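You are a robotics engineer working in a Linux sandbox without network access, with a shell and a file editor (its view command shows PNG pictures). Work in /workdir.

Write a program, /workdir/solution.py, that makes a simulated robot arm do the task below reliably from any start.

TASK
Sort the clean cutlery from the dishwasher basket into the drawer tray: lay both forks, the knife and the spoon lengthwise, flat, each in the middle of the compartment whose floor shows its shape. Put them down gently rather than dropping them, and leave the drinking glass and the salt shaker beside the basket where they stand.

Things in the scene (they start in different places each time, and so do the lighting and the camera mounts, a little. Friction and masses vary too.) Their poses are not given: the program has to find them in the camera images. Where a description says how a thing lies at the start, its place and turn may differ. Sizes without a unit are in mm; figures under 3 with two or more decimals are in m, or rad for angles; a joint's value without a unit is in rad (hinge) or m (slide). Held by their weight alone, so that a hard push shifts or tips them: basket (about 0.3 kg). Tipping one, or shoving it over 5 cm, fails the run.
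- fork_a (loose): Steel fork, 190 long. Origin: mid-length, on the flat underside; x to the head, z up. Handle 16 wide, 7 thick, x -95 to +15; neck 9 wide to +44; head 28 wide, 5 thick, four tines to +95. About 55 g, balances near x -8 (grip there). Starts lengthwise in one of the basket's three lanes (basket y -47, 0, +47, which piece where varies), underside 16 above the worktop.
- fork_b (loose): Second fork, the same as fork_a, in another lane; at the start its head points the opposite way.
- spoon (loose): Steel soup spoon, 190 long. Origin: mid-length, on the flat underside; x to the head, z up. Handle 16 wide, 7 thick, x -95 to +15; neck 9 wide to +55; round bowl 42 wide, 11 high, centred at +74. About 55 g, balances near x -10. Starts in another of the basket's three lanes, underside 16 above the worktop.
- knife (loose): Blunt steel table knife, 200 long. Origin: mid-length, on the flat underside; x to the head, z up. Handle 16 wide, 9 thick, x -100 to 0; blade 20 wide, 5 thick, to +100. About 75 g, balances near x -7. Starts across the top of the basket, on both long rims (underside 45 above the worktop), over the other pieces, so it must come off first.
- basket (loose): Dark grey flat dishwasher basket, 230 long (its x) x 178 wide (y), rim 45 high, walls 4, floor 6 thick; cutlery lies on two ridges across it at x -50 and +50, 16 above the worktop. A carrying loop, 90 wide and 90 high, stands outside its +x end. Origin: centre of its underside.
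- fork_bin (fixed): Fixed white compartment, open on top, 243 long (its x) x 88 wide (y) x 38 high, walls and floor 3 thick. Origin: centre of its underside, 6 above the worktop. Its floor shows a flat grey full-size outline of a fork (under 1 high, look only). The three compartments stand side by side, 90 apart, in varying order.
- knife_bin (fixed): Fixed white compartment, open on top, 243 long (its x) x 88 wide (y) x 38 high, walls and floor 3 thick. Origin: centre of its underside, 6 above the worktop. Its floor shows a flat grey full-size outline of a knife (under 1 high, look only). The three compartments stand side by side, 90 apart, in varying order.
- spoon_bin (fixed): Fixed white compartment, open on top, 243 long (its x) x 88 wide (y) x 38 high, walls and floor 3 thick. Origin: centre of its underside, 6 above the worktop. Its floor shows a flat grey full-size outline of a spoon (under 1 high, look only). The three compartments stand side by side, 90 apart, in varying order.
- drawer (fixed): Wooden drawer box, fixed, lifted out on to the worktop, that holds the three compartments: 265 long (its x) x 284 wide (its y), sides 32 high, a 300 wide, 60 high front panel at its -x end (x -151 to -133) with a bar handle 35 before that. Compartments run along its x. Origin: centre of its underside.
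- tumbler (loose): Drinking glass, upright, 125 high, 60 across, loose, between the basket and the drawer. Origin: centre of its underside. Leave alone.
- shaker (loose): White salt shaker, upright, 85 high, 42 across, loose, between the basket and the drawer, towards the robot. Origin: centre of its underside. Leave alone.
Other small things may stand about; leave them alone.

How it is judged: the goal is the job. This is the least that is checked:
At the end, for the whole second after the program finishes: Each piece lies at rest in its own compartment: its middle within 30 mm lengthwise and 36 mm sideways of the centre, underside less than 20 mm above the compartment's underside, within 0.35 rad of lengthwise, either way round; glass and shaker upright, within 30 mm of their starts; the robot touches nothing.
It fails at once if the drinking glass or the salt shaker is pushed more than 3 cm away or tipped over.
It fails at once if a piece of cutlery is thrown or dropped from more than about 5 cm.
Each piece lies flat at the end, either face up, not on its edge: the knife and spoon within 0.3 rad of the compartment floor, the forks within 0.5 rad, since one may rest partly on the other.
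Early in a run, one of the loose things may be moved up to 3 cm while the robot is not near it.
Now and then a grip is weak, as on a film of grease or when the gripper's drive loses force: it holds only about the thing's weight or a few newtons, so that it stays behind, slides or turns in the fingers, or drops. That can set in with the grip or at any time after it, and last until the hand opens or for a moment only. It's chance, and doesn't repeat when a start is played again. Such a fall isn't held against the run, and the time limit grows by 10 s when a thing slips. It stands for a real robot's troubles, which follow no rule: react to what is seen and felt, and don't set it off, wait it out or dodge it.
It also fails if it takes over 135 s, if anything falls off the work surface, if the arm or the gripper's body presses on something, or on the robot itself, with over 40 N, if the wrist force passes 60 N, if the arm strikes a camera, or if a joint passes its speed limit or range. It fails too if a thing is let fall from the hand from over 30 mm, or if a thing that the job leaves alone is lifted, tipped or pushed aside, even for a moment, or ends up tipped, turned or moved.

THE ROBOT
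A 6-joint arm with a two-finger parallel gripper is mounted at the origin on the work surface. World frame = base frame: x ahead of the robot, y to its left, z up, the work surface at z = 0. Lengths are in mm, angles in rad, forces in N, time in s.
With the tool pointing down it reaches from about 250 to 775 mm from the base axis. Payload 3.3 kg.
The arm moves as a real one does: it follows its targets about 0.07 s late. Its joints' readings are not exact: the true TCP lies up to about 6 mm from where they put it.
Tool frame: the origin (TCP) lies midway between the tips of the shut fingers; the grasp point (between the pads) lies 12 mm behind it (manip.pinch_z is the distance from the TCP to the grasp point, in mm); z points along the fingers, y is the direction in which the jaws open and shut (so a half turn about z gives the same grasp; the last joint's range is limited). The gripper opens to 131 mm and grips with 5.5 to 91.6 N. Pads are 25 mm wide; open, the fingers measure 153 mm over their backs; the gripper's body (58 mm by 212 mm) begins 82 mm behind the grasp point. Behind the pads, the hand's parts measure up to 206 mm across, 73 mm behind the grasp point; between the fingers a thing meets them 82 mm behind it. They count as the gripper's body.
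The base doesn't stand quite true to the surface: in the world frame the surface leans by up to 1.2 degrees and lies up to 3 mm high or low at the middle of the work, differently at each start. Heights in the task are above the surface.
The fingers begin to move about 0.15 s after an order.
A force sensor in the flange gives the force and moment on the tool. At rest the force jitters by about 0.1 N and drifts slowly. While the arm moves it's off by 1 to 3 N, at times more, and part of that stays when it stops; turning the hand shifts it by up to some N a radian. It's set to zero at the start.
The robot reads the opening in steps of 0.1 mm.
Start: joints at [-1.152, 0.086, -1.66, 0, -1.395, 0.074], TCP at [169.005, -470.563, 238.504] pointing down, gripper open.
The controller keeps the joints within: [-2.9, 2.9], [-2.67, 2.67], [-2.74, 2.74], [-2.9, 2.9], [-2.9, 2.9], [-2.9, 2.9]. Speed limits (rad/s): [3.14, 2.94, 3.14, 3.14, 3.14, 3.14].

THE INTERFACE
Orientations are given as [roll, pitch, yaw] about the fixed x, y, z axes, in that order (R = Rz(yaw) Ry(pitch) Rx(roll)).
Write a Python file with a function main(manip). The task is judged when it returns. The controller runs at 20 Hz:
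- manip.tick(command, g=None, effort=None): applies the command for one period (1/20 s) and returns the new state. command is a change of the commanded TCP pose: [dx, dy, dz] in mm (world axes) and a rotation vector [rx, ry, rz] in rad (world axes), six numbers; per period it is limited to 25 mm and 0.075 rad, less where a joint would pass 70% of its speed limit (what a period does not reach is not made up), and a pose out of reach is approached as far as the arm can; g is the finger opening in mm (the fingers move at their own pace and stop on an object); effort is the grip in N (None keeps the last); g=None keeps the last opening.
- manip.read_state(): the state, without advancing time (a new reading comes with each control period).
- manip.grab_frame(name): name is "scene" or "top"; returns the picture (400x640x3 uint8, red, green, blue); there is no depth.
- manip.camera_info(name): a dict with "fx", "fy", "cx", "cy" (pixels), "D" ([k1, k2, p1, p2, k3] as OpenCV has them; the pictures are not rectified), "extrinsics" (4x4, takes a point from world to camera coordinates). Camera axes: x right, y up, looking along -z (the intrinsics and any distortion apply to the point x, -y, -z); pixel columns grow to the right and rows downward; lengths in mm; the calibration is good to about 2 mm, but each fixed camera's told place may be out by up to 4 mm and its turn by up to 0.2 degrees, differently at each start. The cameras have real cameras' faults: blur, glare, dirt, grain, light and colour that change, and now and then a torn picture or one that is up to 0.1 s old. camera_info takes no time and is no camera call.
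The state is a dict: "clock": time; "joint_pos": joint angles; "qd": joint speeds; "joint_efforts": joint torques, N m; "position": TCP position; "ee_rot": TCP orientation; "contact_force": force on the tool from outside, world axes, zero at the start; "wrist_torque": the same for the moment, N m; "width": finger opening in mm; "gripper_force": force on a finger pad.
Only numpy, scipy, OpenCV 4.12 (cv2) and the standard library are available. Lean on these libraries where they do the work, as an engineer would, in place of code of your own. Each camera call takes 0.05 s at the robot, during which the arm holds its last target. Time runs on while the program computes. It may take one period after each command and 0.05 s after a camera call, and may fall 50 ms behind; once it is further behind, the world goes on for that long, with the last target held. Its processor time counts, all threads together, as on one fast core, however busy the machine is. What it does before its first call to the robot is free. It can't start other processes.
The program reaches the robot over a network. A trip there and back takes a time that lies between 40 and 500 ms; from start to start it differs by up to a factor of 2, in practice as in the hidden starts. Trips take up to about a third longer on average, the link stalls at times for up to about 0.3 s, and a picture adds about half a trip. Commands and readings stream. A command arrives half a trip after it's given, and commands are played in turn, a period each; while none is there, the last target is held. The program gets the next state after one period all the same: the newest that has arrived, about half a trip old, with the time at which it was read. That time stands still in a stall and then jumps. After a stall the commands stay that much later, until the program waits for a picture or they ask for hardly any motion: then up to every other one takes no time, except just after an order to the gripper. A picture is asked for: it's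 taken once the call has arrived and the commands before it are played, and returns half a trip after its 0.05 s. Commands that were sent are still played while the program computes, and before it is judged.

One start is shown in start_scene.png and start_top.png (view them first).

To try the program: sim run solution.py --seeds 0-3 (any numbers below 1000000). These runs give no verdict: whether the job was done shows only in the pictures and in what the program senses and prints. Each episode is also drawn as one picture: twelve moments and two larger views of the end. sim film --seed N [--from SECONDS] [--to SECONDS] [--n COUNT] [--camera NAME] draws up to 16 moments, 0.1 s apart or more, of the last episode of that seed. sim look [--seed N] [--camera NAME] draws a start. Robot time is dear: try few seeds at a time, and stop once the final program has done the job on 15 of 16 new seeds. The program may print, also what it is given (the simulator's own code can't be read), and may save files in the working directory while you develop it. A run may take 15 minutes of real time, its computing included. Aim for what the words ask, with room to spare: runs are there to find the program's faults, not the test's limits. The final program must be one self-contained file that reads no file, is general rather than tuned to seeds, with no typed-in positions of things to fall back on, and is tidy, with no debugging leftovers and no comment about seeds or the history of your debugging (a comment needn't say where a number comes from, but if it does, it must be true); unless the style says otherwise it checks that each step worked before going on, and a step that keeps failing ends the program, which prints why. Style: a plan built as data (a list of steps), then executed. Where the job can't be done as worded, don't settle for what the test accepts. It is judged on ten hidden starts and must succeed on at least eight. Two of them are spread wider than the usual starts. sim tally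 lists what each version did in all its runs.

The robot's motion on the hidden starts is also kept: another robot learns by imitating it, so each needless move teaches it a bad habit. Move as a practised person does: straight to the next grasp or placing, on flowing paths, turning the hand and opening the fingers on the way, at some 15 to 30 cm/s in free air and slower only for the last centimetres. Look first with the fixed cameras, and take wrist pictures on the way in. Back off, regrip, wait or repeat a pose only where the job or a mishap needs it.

View /workdir/start_scene.png

View /workdir/start_top.png

```bash
cd /workdir; ls -la; sim --help; sim run --help; sim look --help; sim film --help; nproc; python3 -c "import cv2,scipy,numpy;print(cv2.__version__,scipy.__version__,numpy.__version__)"
```

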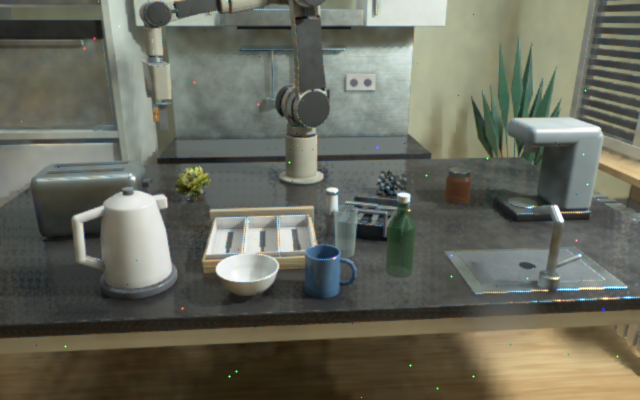

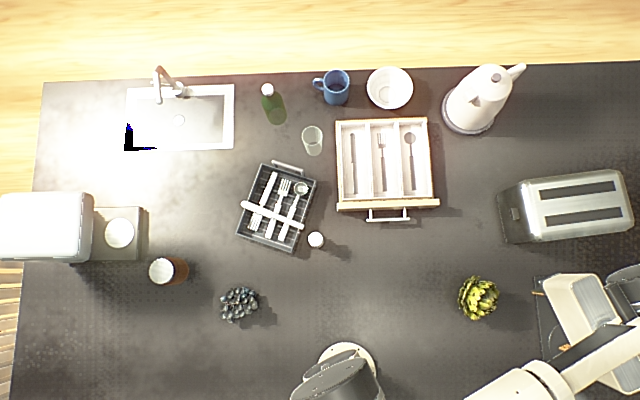

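```text
total 604
drwxr-xr-x  3 agent agent   4096 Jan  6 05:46 .
drwxr-xr-x 23 root  root    4096 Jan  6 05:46 ..
drwxr-xr-x  2 agent agent   4096 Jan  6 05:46 pics
-rw-r--r--  1 agent agent 297103 Jan  1  1970 start_scene.png
-rw-r--r--  1 agent agent 307090 Jan  1  1970 start_top.png
usage: sim [-h] {run,look,film,tally} ...

positional arguments:
  {run,look,film,tally}

options:
  -h, --help            show this help message and exit
usage: sim run [-h] [--seeds SEEDS] [--film] program

positional arguments:
  program

options:
  -h, --help     show this help message and exit
  --seeds SEEDS
  --film
usage: sim look [-h] [--seed SEED] [--camera CAMERA]

options:
  -h, --help       show this help message and exit
  --seed SEED
  --camera CAMERA
usage: sim film [-h] [--seed SEED] [--from START] [--to STOP] [--n N]
                [--camera CAMERA]

options:
  -h, --help       show this help message and exit
  --seed SEED
  --from START
  --to STOP
  --n N
  --camera CAMERA
4
4.12.0 1.16.1 2.3.5
```

```bash
cd /workdir; mkdir -p data; cat > probe.py <<'E'
import numpy as np, pickle, time, os, glob
def main(manip):
    s=manip.read_state(); print(s)
    print([a for a in dir(manip) if not a.startswith('_')], manip.pinch_z)
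    d={'state':s}
    for c in ('top','scene'):
        d[c+'_info']=manip.camera_info(c); print(d[c+'_info'])
        d[c]=[]
        for i in range(4):
            d[c].append(manip.grab_frame(c)); print(manip.read_state()['clock'])
    n=len(glob.glob('data/p*.pkl'))
    pickle.dump(d,open('data/p%03d_%d.pkl'%(n,os.getpid()),'wb'))
E
time sim run probe.py --seeds 0-1; ls data pics; sim look --seed 2 --camera top; sim tally
```

```text
seed 0: ran (5.8 s)
  peaks (forces smoothed over 0.04 s; joint_speed as a share of its limit): {'wrist_N': 0.03, 'joint_speed': 0.0}
  printed:
    {'clock': 0.0, 'joint_pos': array([-1.15199951e+00,  8.64875613e-02, -1.66078683e+00,  1.15045429e-04,
           -1.39521094e+00,  7.39934687e-02]), 'qd': array([ 1.52223392e-03, -6.15841096e-04, -3.23726038e-03, -1.12068935e-03,
           -1.31114910e-03, -7.46742066e-05]), 'joint_efforts': array([-7.91612805e-02, -2.78700792e+01,  2.32007032e+01, -1.04520715e+00,
            6.87942363e-02,  2.47104492e-02]), 'position': array([ 168.94786296, -470.33645165,  238.07908636]), 'ee_rot': array([-3.14154570e+00,  8.98604594e-04, -1.22601311e+00]), 'contact_force': array([0., 0., 0.]), 'wrist_torque': array([-6.34503825e-05, -8.92767152e-04,  5.40044135e-04]), 'gripper_force': 0.0, 'width': 131.2}
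    ['IKError', 'camera_info', 'grab_frame', 'pinch_z', 'read_state', 'tick'] 11.5
    {'fx': 390.05, 'fy': 389.66, 'cx': 321.43, 'cy': 200.47, 'D': array([-5.334e-02,  6.130e-02,  9.000e-05,  2.300e-04, -2.032e-02]), 'extrinsics': array([[-5.87301494e-03, -9.99940415e-01, -9.20185136e-03,
             2.81995664e+01],
           [ 9.82180496e-01, -7.49682768e-03,  1.87790498e-01,
            -5.17878915e+02],
           [-1.87848293e-01, -7.93498253e-03,  9.82166002e-01,
            -1.10397905e+03],
           [ 0.00000000e+00,  0.00000000e+00,  0.00000000e+00,
             1.00000000e+00]])}
    0.3833
    0.975
    1.4917
    2.0583
    {'fx': 506.91111111111115, 'fy': 506.3777777777778, 'cx': 316.1222222222222, 'cy': 202.12222222222223, 'D': array([0., 0., 0., 0., 0.]), 'extrinsics': array([[ 9.04335189e-02,  9.95769104e-01,  1.62993694e-02,
            -8.75022903e+01],
           [-3.70634322e-01,  1.84603503e-02,  9.28595399e-01,
             1.35071705e+02],
           [ 9.24365717e-01, -9.00172553e-02,  3.70735641e-01,
            -1.93964367e+03],
           [ 0.00000000e+00,  0.00000000e+00,  0.00000000e+00,
             1.00000000e+00]])}
    2.5583
    3.175
    3.7167
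    4.2917
seed 1: ran (5.94 s)
  peaks (forces smoothed over 0.04 s; joint_speed as a share of its limit): {'wrist_N': 0.02, 'joint_speed': 0.0}
  printed:
    {'clock': 0.0, 'joint_pos': array([-1.15200675e+00,  8.64937737e-02, -1.66079074e+00,  1.03859306e-04,
           -1.39520808e+00,  7.40013989e-02]), 'qd': array([-0.00033976,  0.00062722, -0.00289961, -0.00021585,  0.00380429,
            0.00240666]), 'joint_efforts': array([  0.39418012, -22.01479327,  23.19801674,  -0.96678662,
             0.12082426,   0.05736138]), 'position': array([ 168.94060931, -470.33846043,  238.07472722]), 'ee_rot': array([-3.14155722e+00,  9.05039247e-04, -1.22602632e+00]), 'contact_force': array([0., 0., 0.]), 'wrist_torque': array([0.01034768, 0.00689805, 0.00389912]), 'gripper_force': 0.0, 'width': 131.2}
    ['IKError', 'camera_info', 'grab_frame', 'pinch_z', 'read_state', 'tick'] 11.5
    {'fx': 390.05, 'fy': 389.66, 'cx': 321.43, 'cy': 200.47, 'D': array([-5.334e-02,  6.130e-02,  9.000e-05,  2.300e-04, -2.032e-02]), 'extrinsics': array([[-1.99151035e-02, -9.99799855e-01, -1.90738401e-03,
             4.82326454e+01],
           [ 9.83491545e-01, -1.99333739e-02,  1.79852831e-01,
            -5.16862665e+02],
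           [-1.79854855e-01,  1.70589169e-03,  9.83691680e-01,
            -1.13065826e+03],
           [ 0.00000000e+00,  0.00000000e+00,  0.00000000e+00,
             1.00000000e+00]])}
    0.4
    0.95
    1.5
    2.0583
    {'fx': 506.91111111111115, 'fy': 506.3777777777778, 'cx': 316.1222222222222, 'cy': 202.12222222222223, 'D': array([0., 0., 0., 0., 0.]), 'extrinsics': array([[ 1.11229917e-01,  9.93780807e-01,  5.25473679e-03,
            -1.05812440e+02],
           [-3.36049594e-01,  3.26355636e-02,  9.41278700e-01,
             1.24980638e+02],
           [ 9.35253215e-01, -1.06464204e-01,  3.37589688e-01,
            -1.93306508e+03],
           [ 0.00000000e+00,  0.00000000e+00,  0.00000000e+00,
             1.00000000e+00]])}
    2.7083
    3.275
    3.8417
    4.4083
2 run
data:
p000_879.pkl
p001_878.pkl

pics:
picture: /workdir/pics/look_1.png
version 1, probe.py: 2 runs, on seeds 0-1; peak wrist force 0 N, highest fall 0 mm, largest shift of a thing to be left alone 0 mm
The program as it stands hasn't run.

real	0m7.717s
user	0m0.040s
sys	0m0.000s
```

```bash
cd /workdir; cat > v.py <<'E'
import pickle,glob,cv2,numpy as np
fs=sorted(glob.glob('data/p*.pkl'))
rows=[]
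for f in fs[:2]:
    d=pickle.load(open(f,'rb'))
    a=d['top'][0][80:300,200:480]; b=np.mean(d['top'],0).astype('uint8')[80:300,200:480]
    rows.append(cv2.resize(np.hstack([a,b]),None,fx=3,fy=3,interpolation=cv2.INTER_CUBIC))
cv2.imwrite('v.png',np.vstack(rows)[...,::-1])
E
python3 v.py
```

View /workdir/v.png

View /workdir/pics/look_1.png

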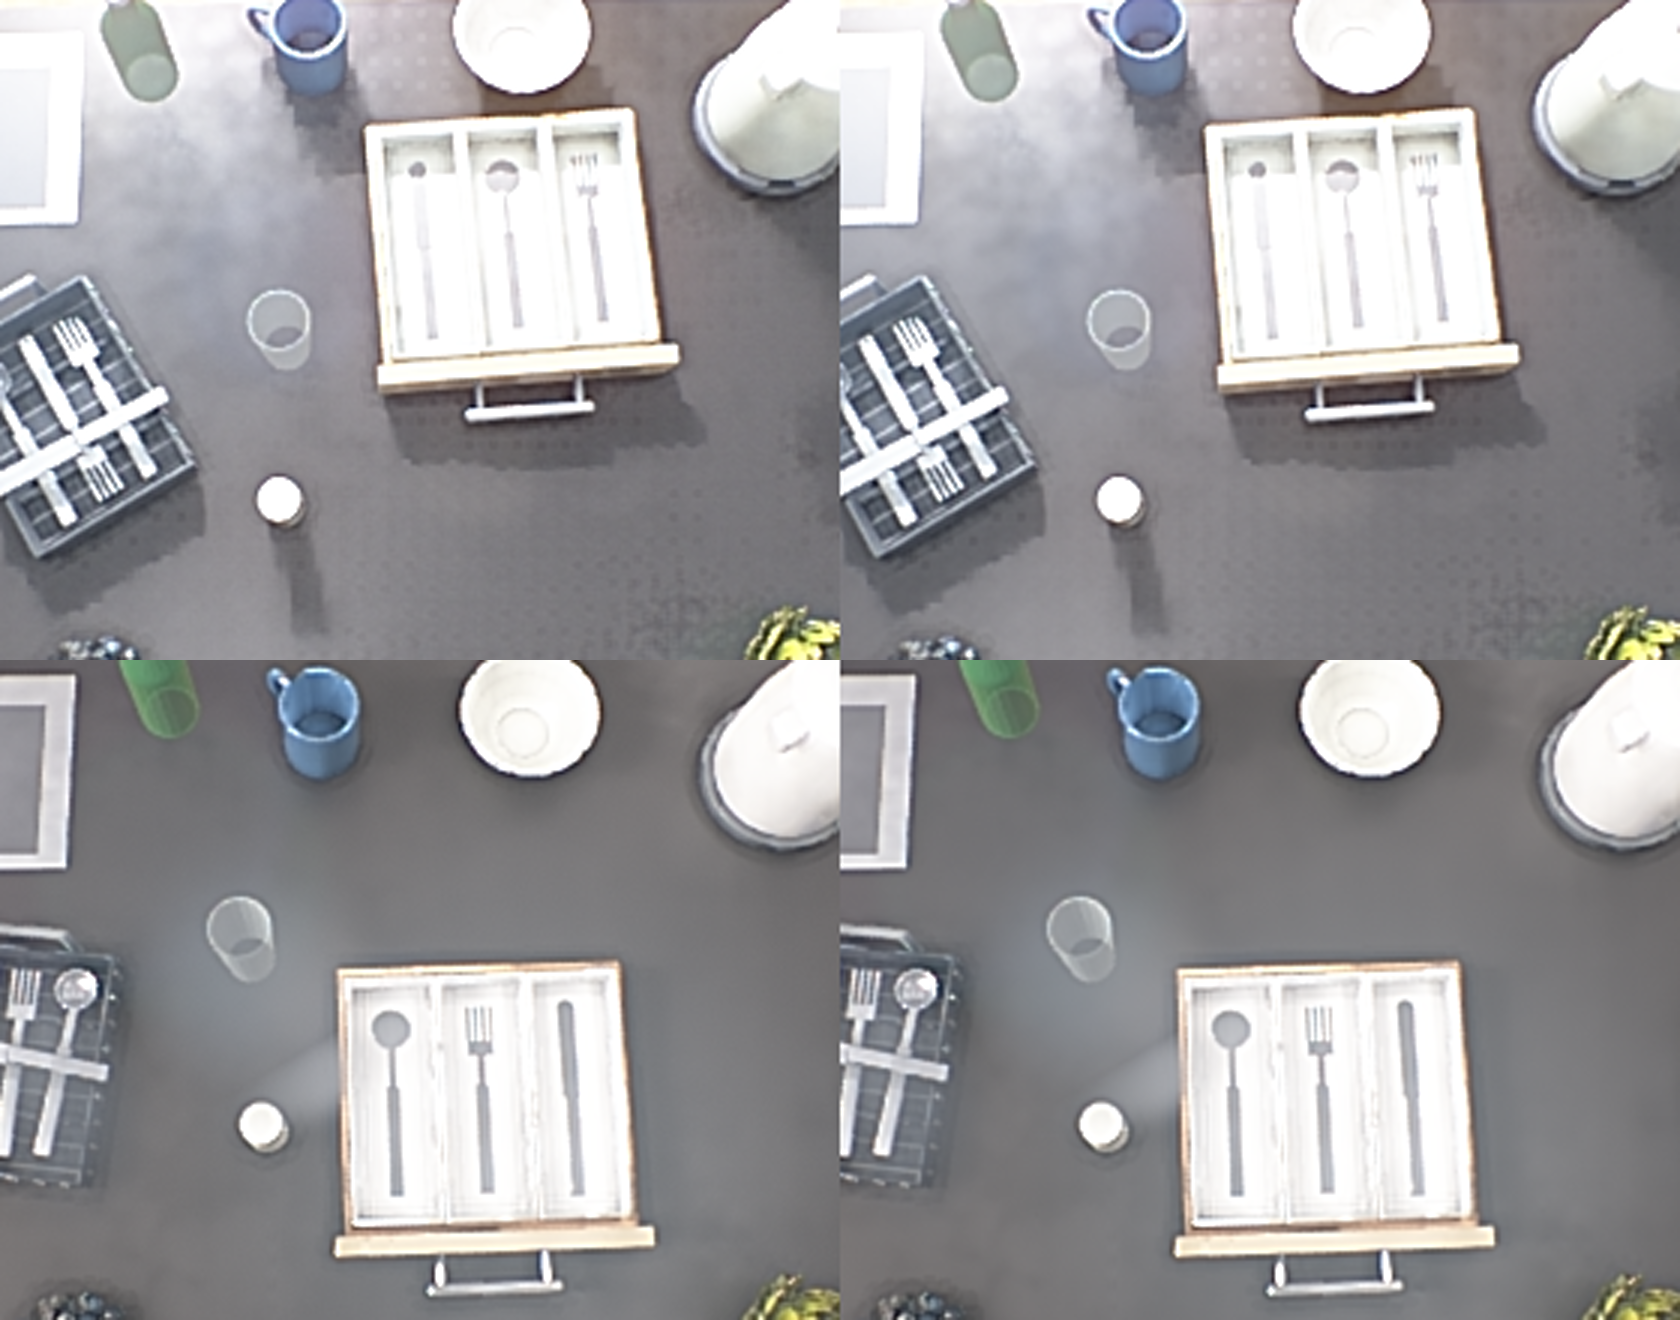

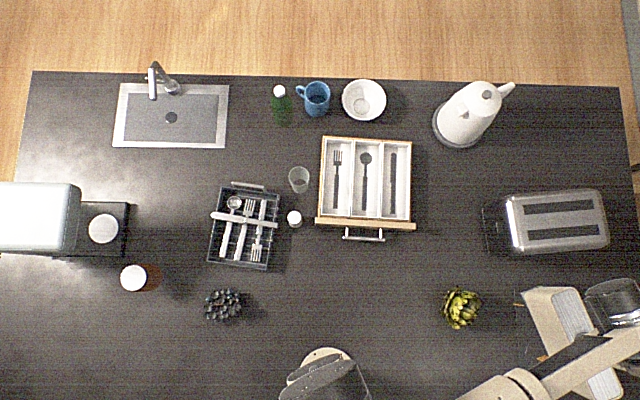

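```bash
cd /workdir; cat > probe.py <<'E'
import numpy as np, pickle, time, os, glob
def main(manip):
    d={'state':manip.read_state()}
    for c,n in (('top',2),('scene',1)):
        d[c+'_info']=manip.camera_info(c)
        d[c]=[manip.grab_frame(c) for i in range(n)]
    k='%.3f'%abs(d['top_info']['extrinsics'][2,3])
    print(k, manip.read_state()['clock'])
    pickle.dump(d,open('data/q%s.pkl'%k,'wb'))
E
sim run probe.py --seeds 2-17 | grep -v -e peaks -e printed | paste - - | tee seeds.txt
cat > v.py <<'E'
import pickle,glob,cv2,numpy as np,os,re
for l in open('seeds.txt'):
    m=re.match(r'seed (\d+).*\t\s*([\d.]+)',l)
    if m: os.rename('data/q%s.pkl'%m[2],'data/s%03d.pkl'%int(m[1]))
for f in glob.glob('data/p*.pkl'):
    d=pickle.load(open(f,'rb')); os.rename(f,'data/s%03d.pkl'%(0 if abs(d['top_info']['extrinsics'][2,3])<1110 else 1))
fs=sorted(glob.glob('data/s*.pkl'))
ims=[cv2.resize(pickle.load(open(f,'rb'))['top'][0][80:320,160:480],None,fx=2,fy=2,interpolation=cv2.INTER_CUBIC) for f in fs]
for k in range(2):
    cv2.imwrite('v%d.png'%k,np.vstack([np.hstack(ims[9*k+3*i:9*k+3*i+3]) for i in range(3)])[...,::-1])
ims=[pickle.load(open(f,'rb'))['scene'][0] for f in fs]
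cv2.imwrite('v2.png',np.vstack([np.hstack(ims[3*i:3*i+3]) for i in range(3)])[...,::-1])
E
python3 v.py
```

View /workdir/v0.png

View /workdir/v1.png

View /workdir/v2.png

```text
seed 2: ran (2.6 s)	    1124.564 1.1667
seed 3: ran (2.79 s)	    1127.390 1.2917
seed 4: ran (3.31 s)	    1134.221 1.8417
seed 5: ran (3.15 s)	    1118.186 1.65
seed 6: ran (2.7 s)	    1130.507 1.275
seed 7: ran (2.74 s)	    1100.863 1.275
seed 8: ran (3.31 s)	    1128.118 1.8333
seed 9: ran (3.51 s)	    1131.056 1.9833
seed 10: ran (2.62 s)	    1158.657 1.1917
seed 11: ran (2.63 s)	    1128.247 1.1667
seed 12: ran (3.18 s)	    1115.761 1.6833
seed 13: ran (3.41 s)	    1144.035 1.85
seed 14: ran (2.73 s)	    1130.739 1.2917
seed 15: ran (2.61 s)	    1128.465 1.1583
seed 16: ran (2.73 s)	    1125.607 1.2917
seed 17: ran (3.5 s)	    1123.954 1.9833
16 run
```

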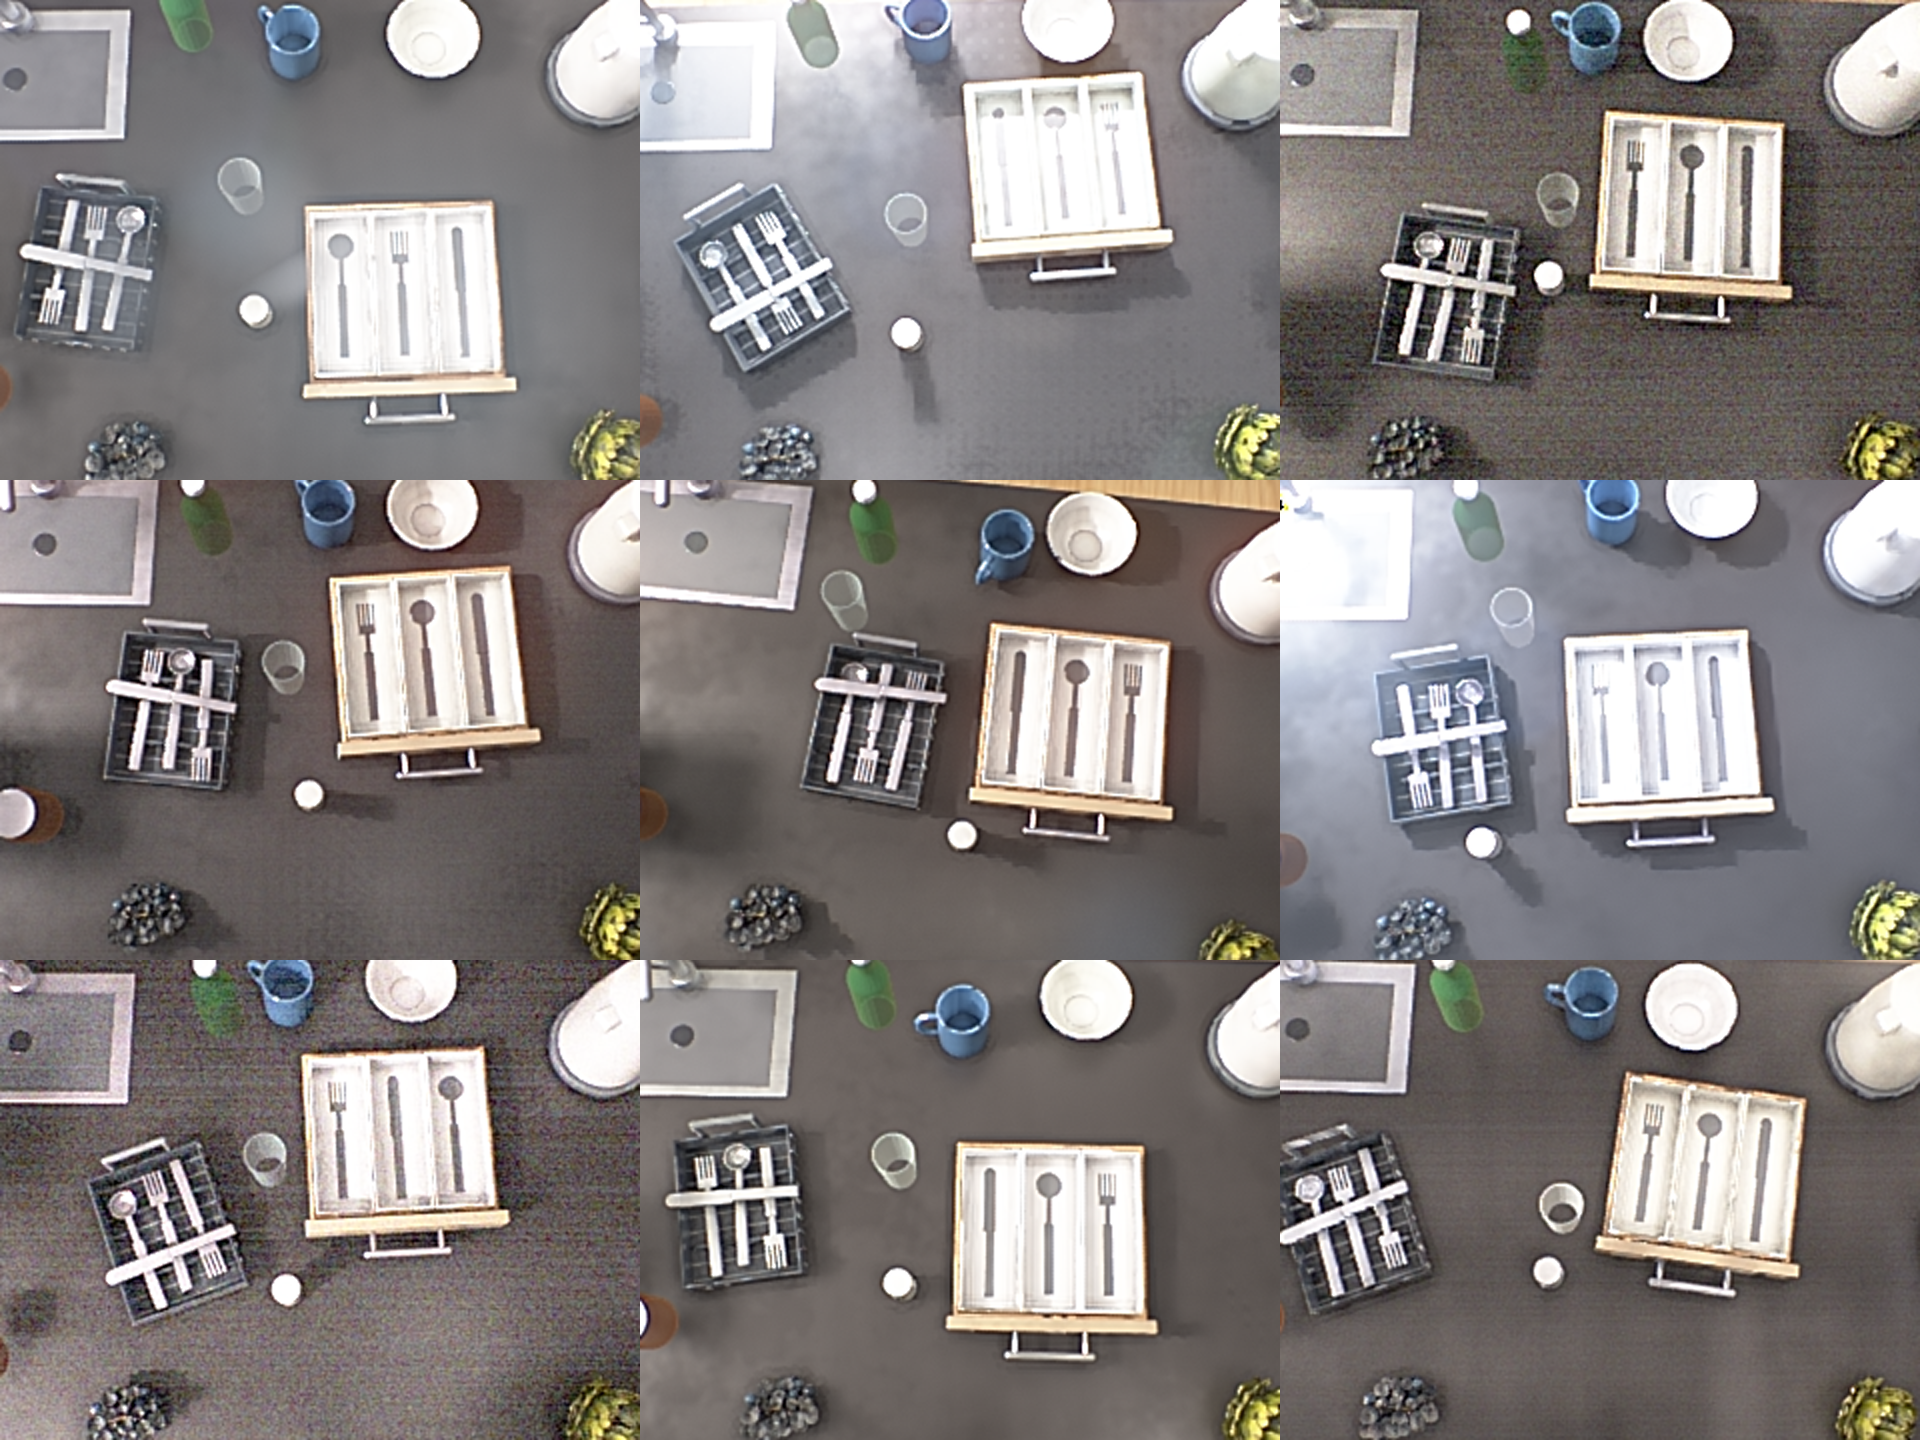

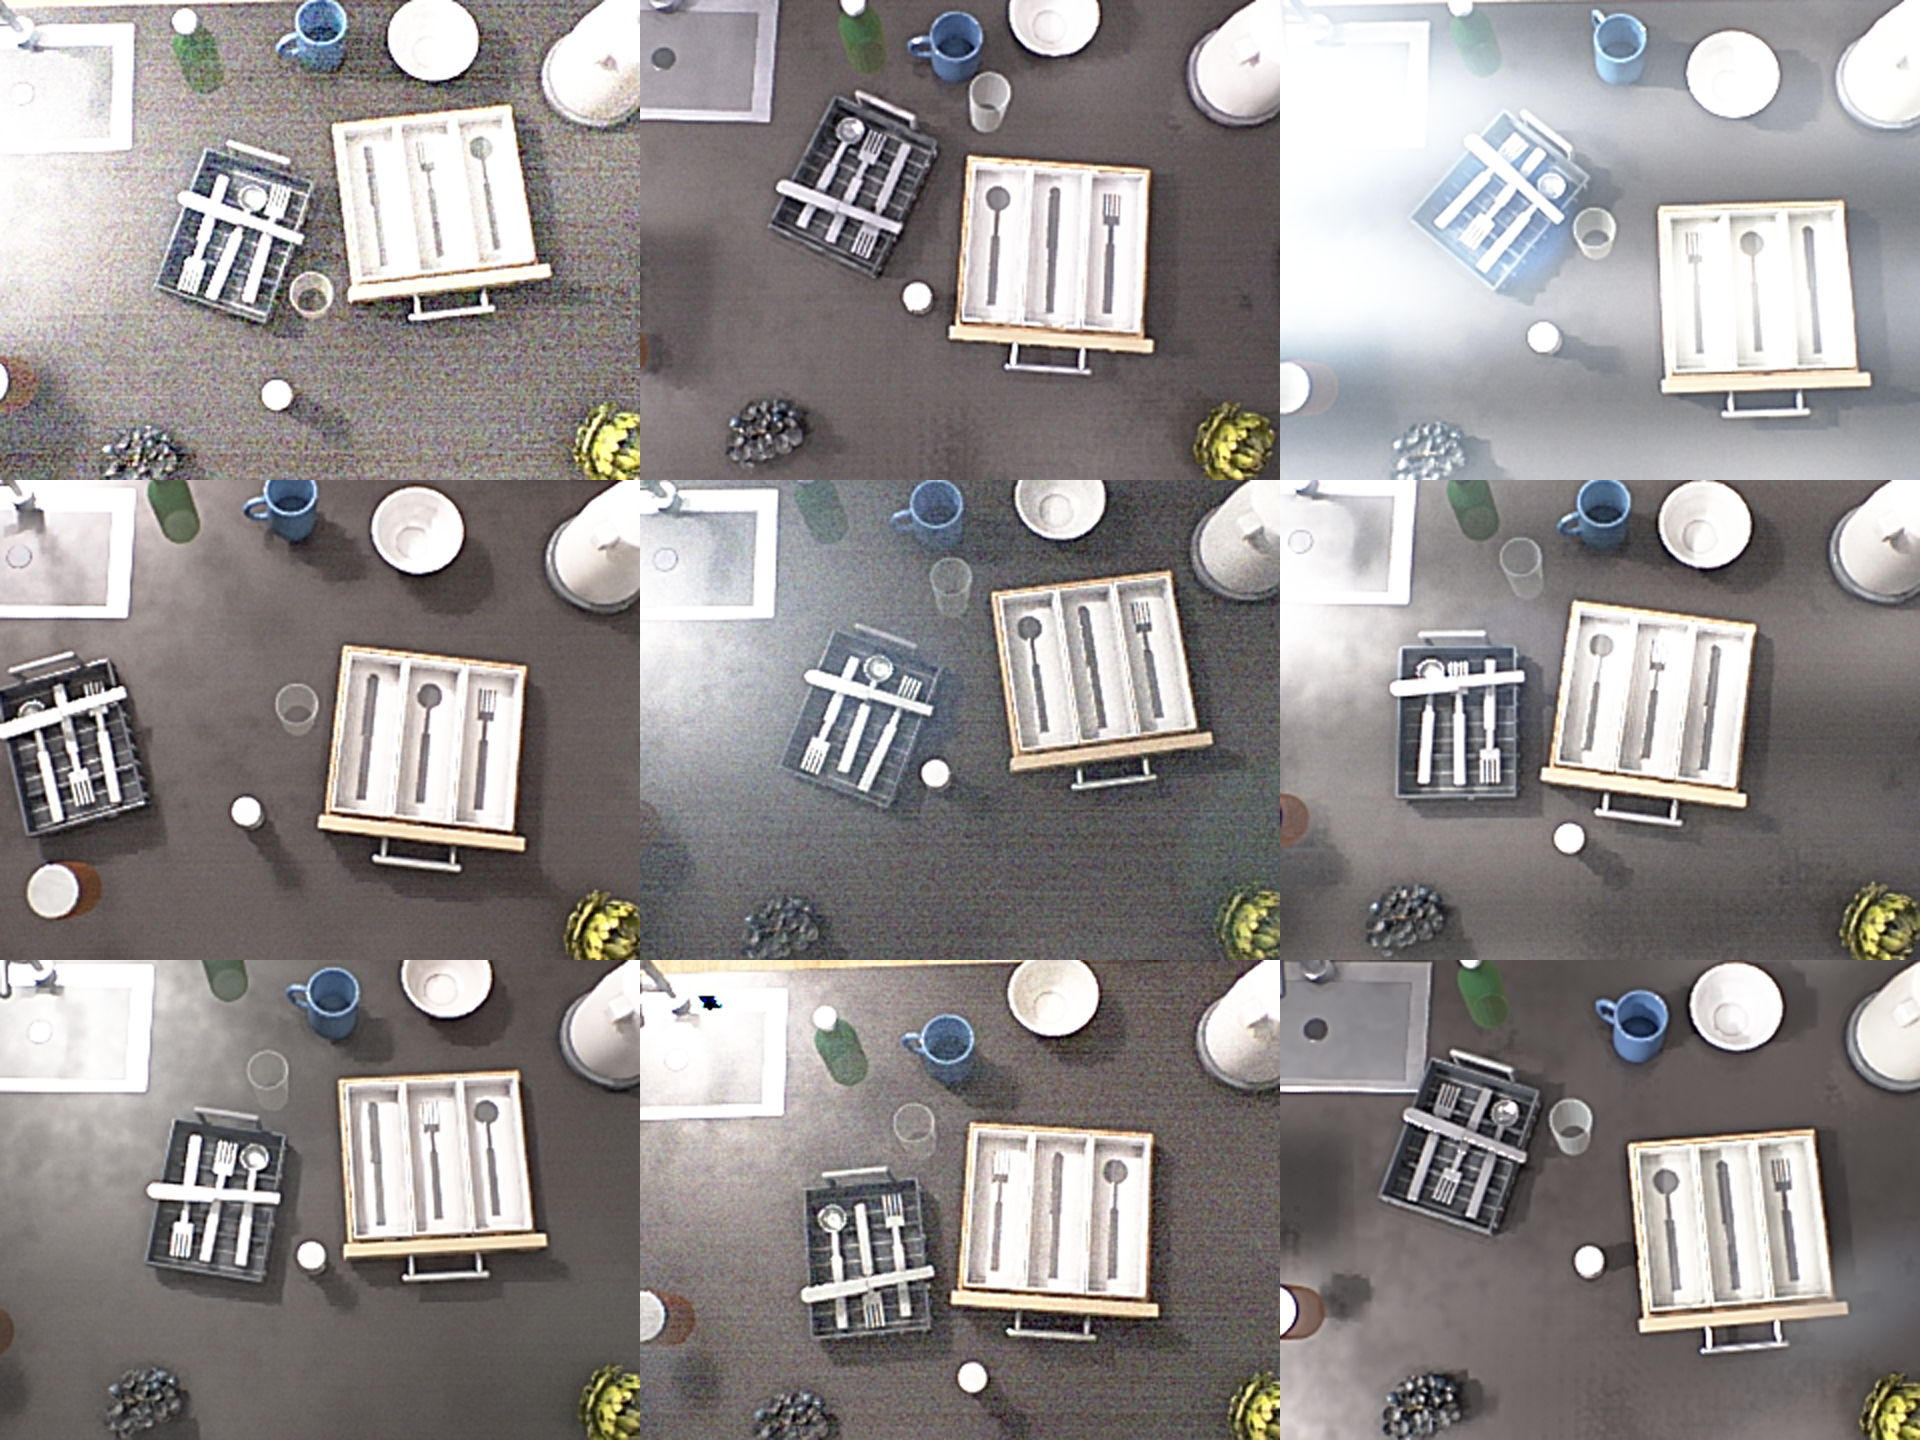

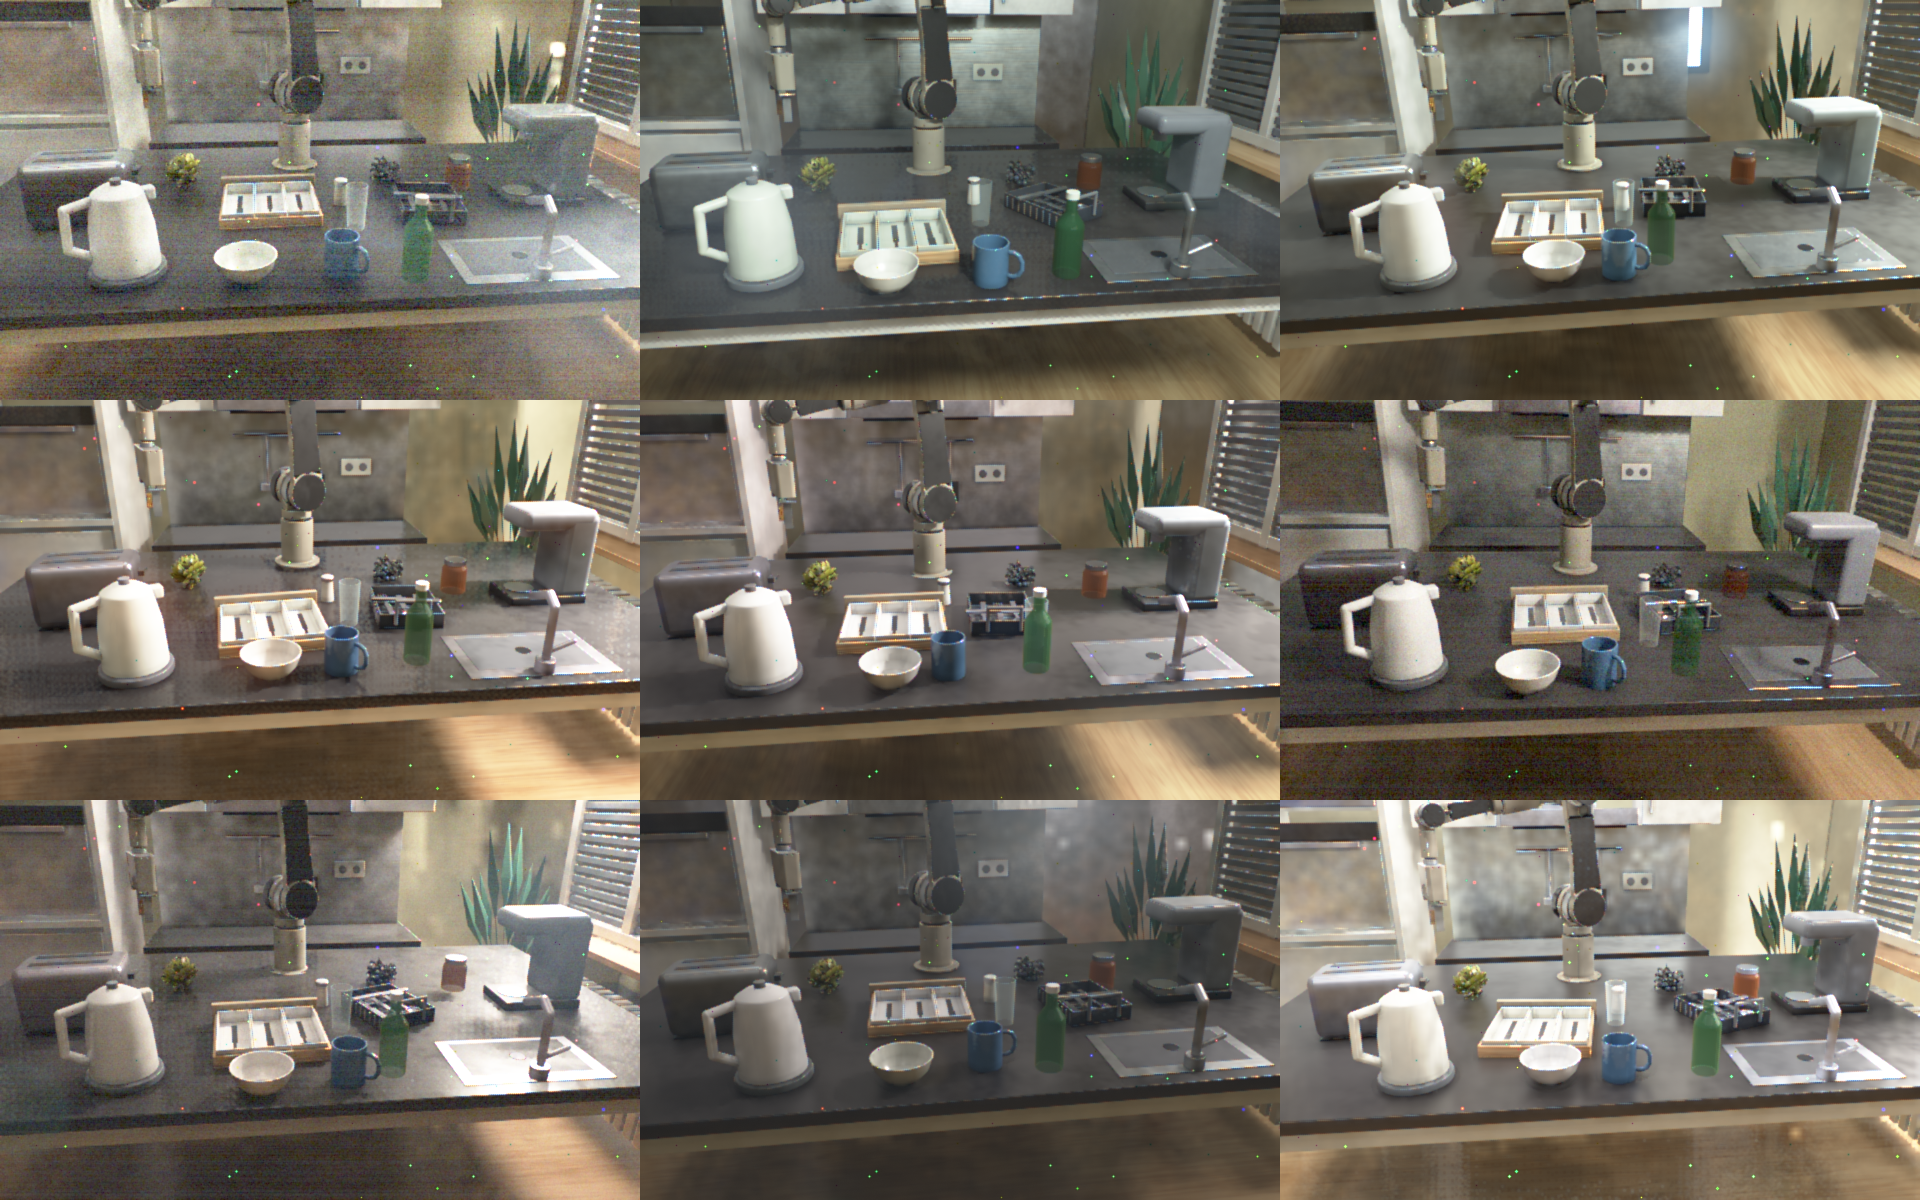

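```bash
cd /workdir; cat > util.py <<'E'
import pickle,glob,cv2,numpy as np
def load(s): return pickle.load(open('data/s%03d.pkl'%s,'rb'))
def proj(info,P):
    E=info['extrinsics']; c=P@E[:3,:3].T+E[:3,3]
    x=c[...,0]/-c[...,2]; y=c[...,1]/c[...,2]
    k1,k2,p1,p2,k3=info['D']; r=x*x+y*y; f=1+r*(k1+r*(k2+r*k3))
    return np.stack([info['fx']*(x*f+2*p1*x*y+p2*(r+2*x*x))+info['cx'], info['fy']*(y*f+p1*(r+2*y*y)+2*p2*x*y)+info['cy']],-1)
def ortho(info,img,z,x0,x1,y0,y1,res):
    X,Y=np.meshgrid(np.arange(x1,x0,-res),np.arange(y1,y0,-res),indexing='ij')
    uv=proj(info,np.stack([X,Y,X*0+z],-1)).astype('f4')
    return cv2.remap(img,uv[...,0],uv[...,1],cv2.INTER_CUBIC)
E
cat > v.py <<'E'
from util import *
d=load(7); E=d['top_info']['extrinsics']; print(-E[:3,:3].T@E[:3,3]); E=d['scene_info']['extrinsics']; print(-E[:3,:3].T@E[:3,3])
im=ortho(d['top_info'],np.mean(d['top'],0).astype('u1'),20,250,750,-400,500,.5)
for x in range(250,750,50): cv2.putText(im,str(x),(0,int((750-x)*2)),0,.5,(255,255,0))
for y in range(-400,500,50): cv2.putText(im,'|'+str(y),(int((500-y)*2),12),0,.5,(255,255,0))
cv2.imwrite('v.png',im[...,::-1])
cv2.imwrite('v1.png',cv2.resize(d['scene'][0][0:140,100:220],None,fx=7,fy=7,interpolation=cv2.INTER_CUBIC)[...,::-1])
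E
python3 v.py
```

View /workdir/v.png

```text
[ 272.19208438   10.91441036 1184.34299346]
[1840.20474581 -111.30253254  568.04593991]
```

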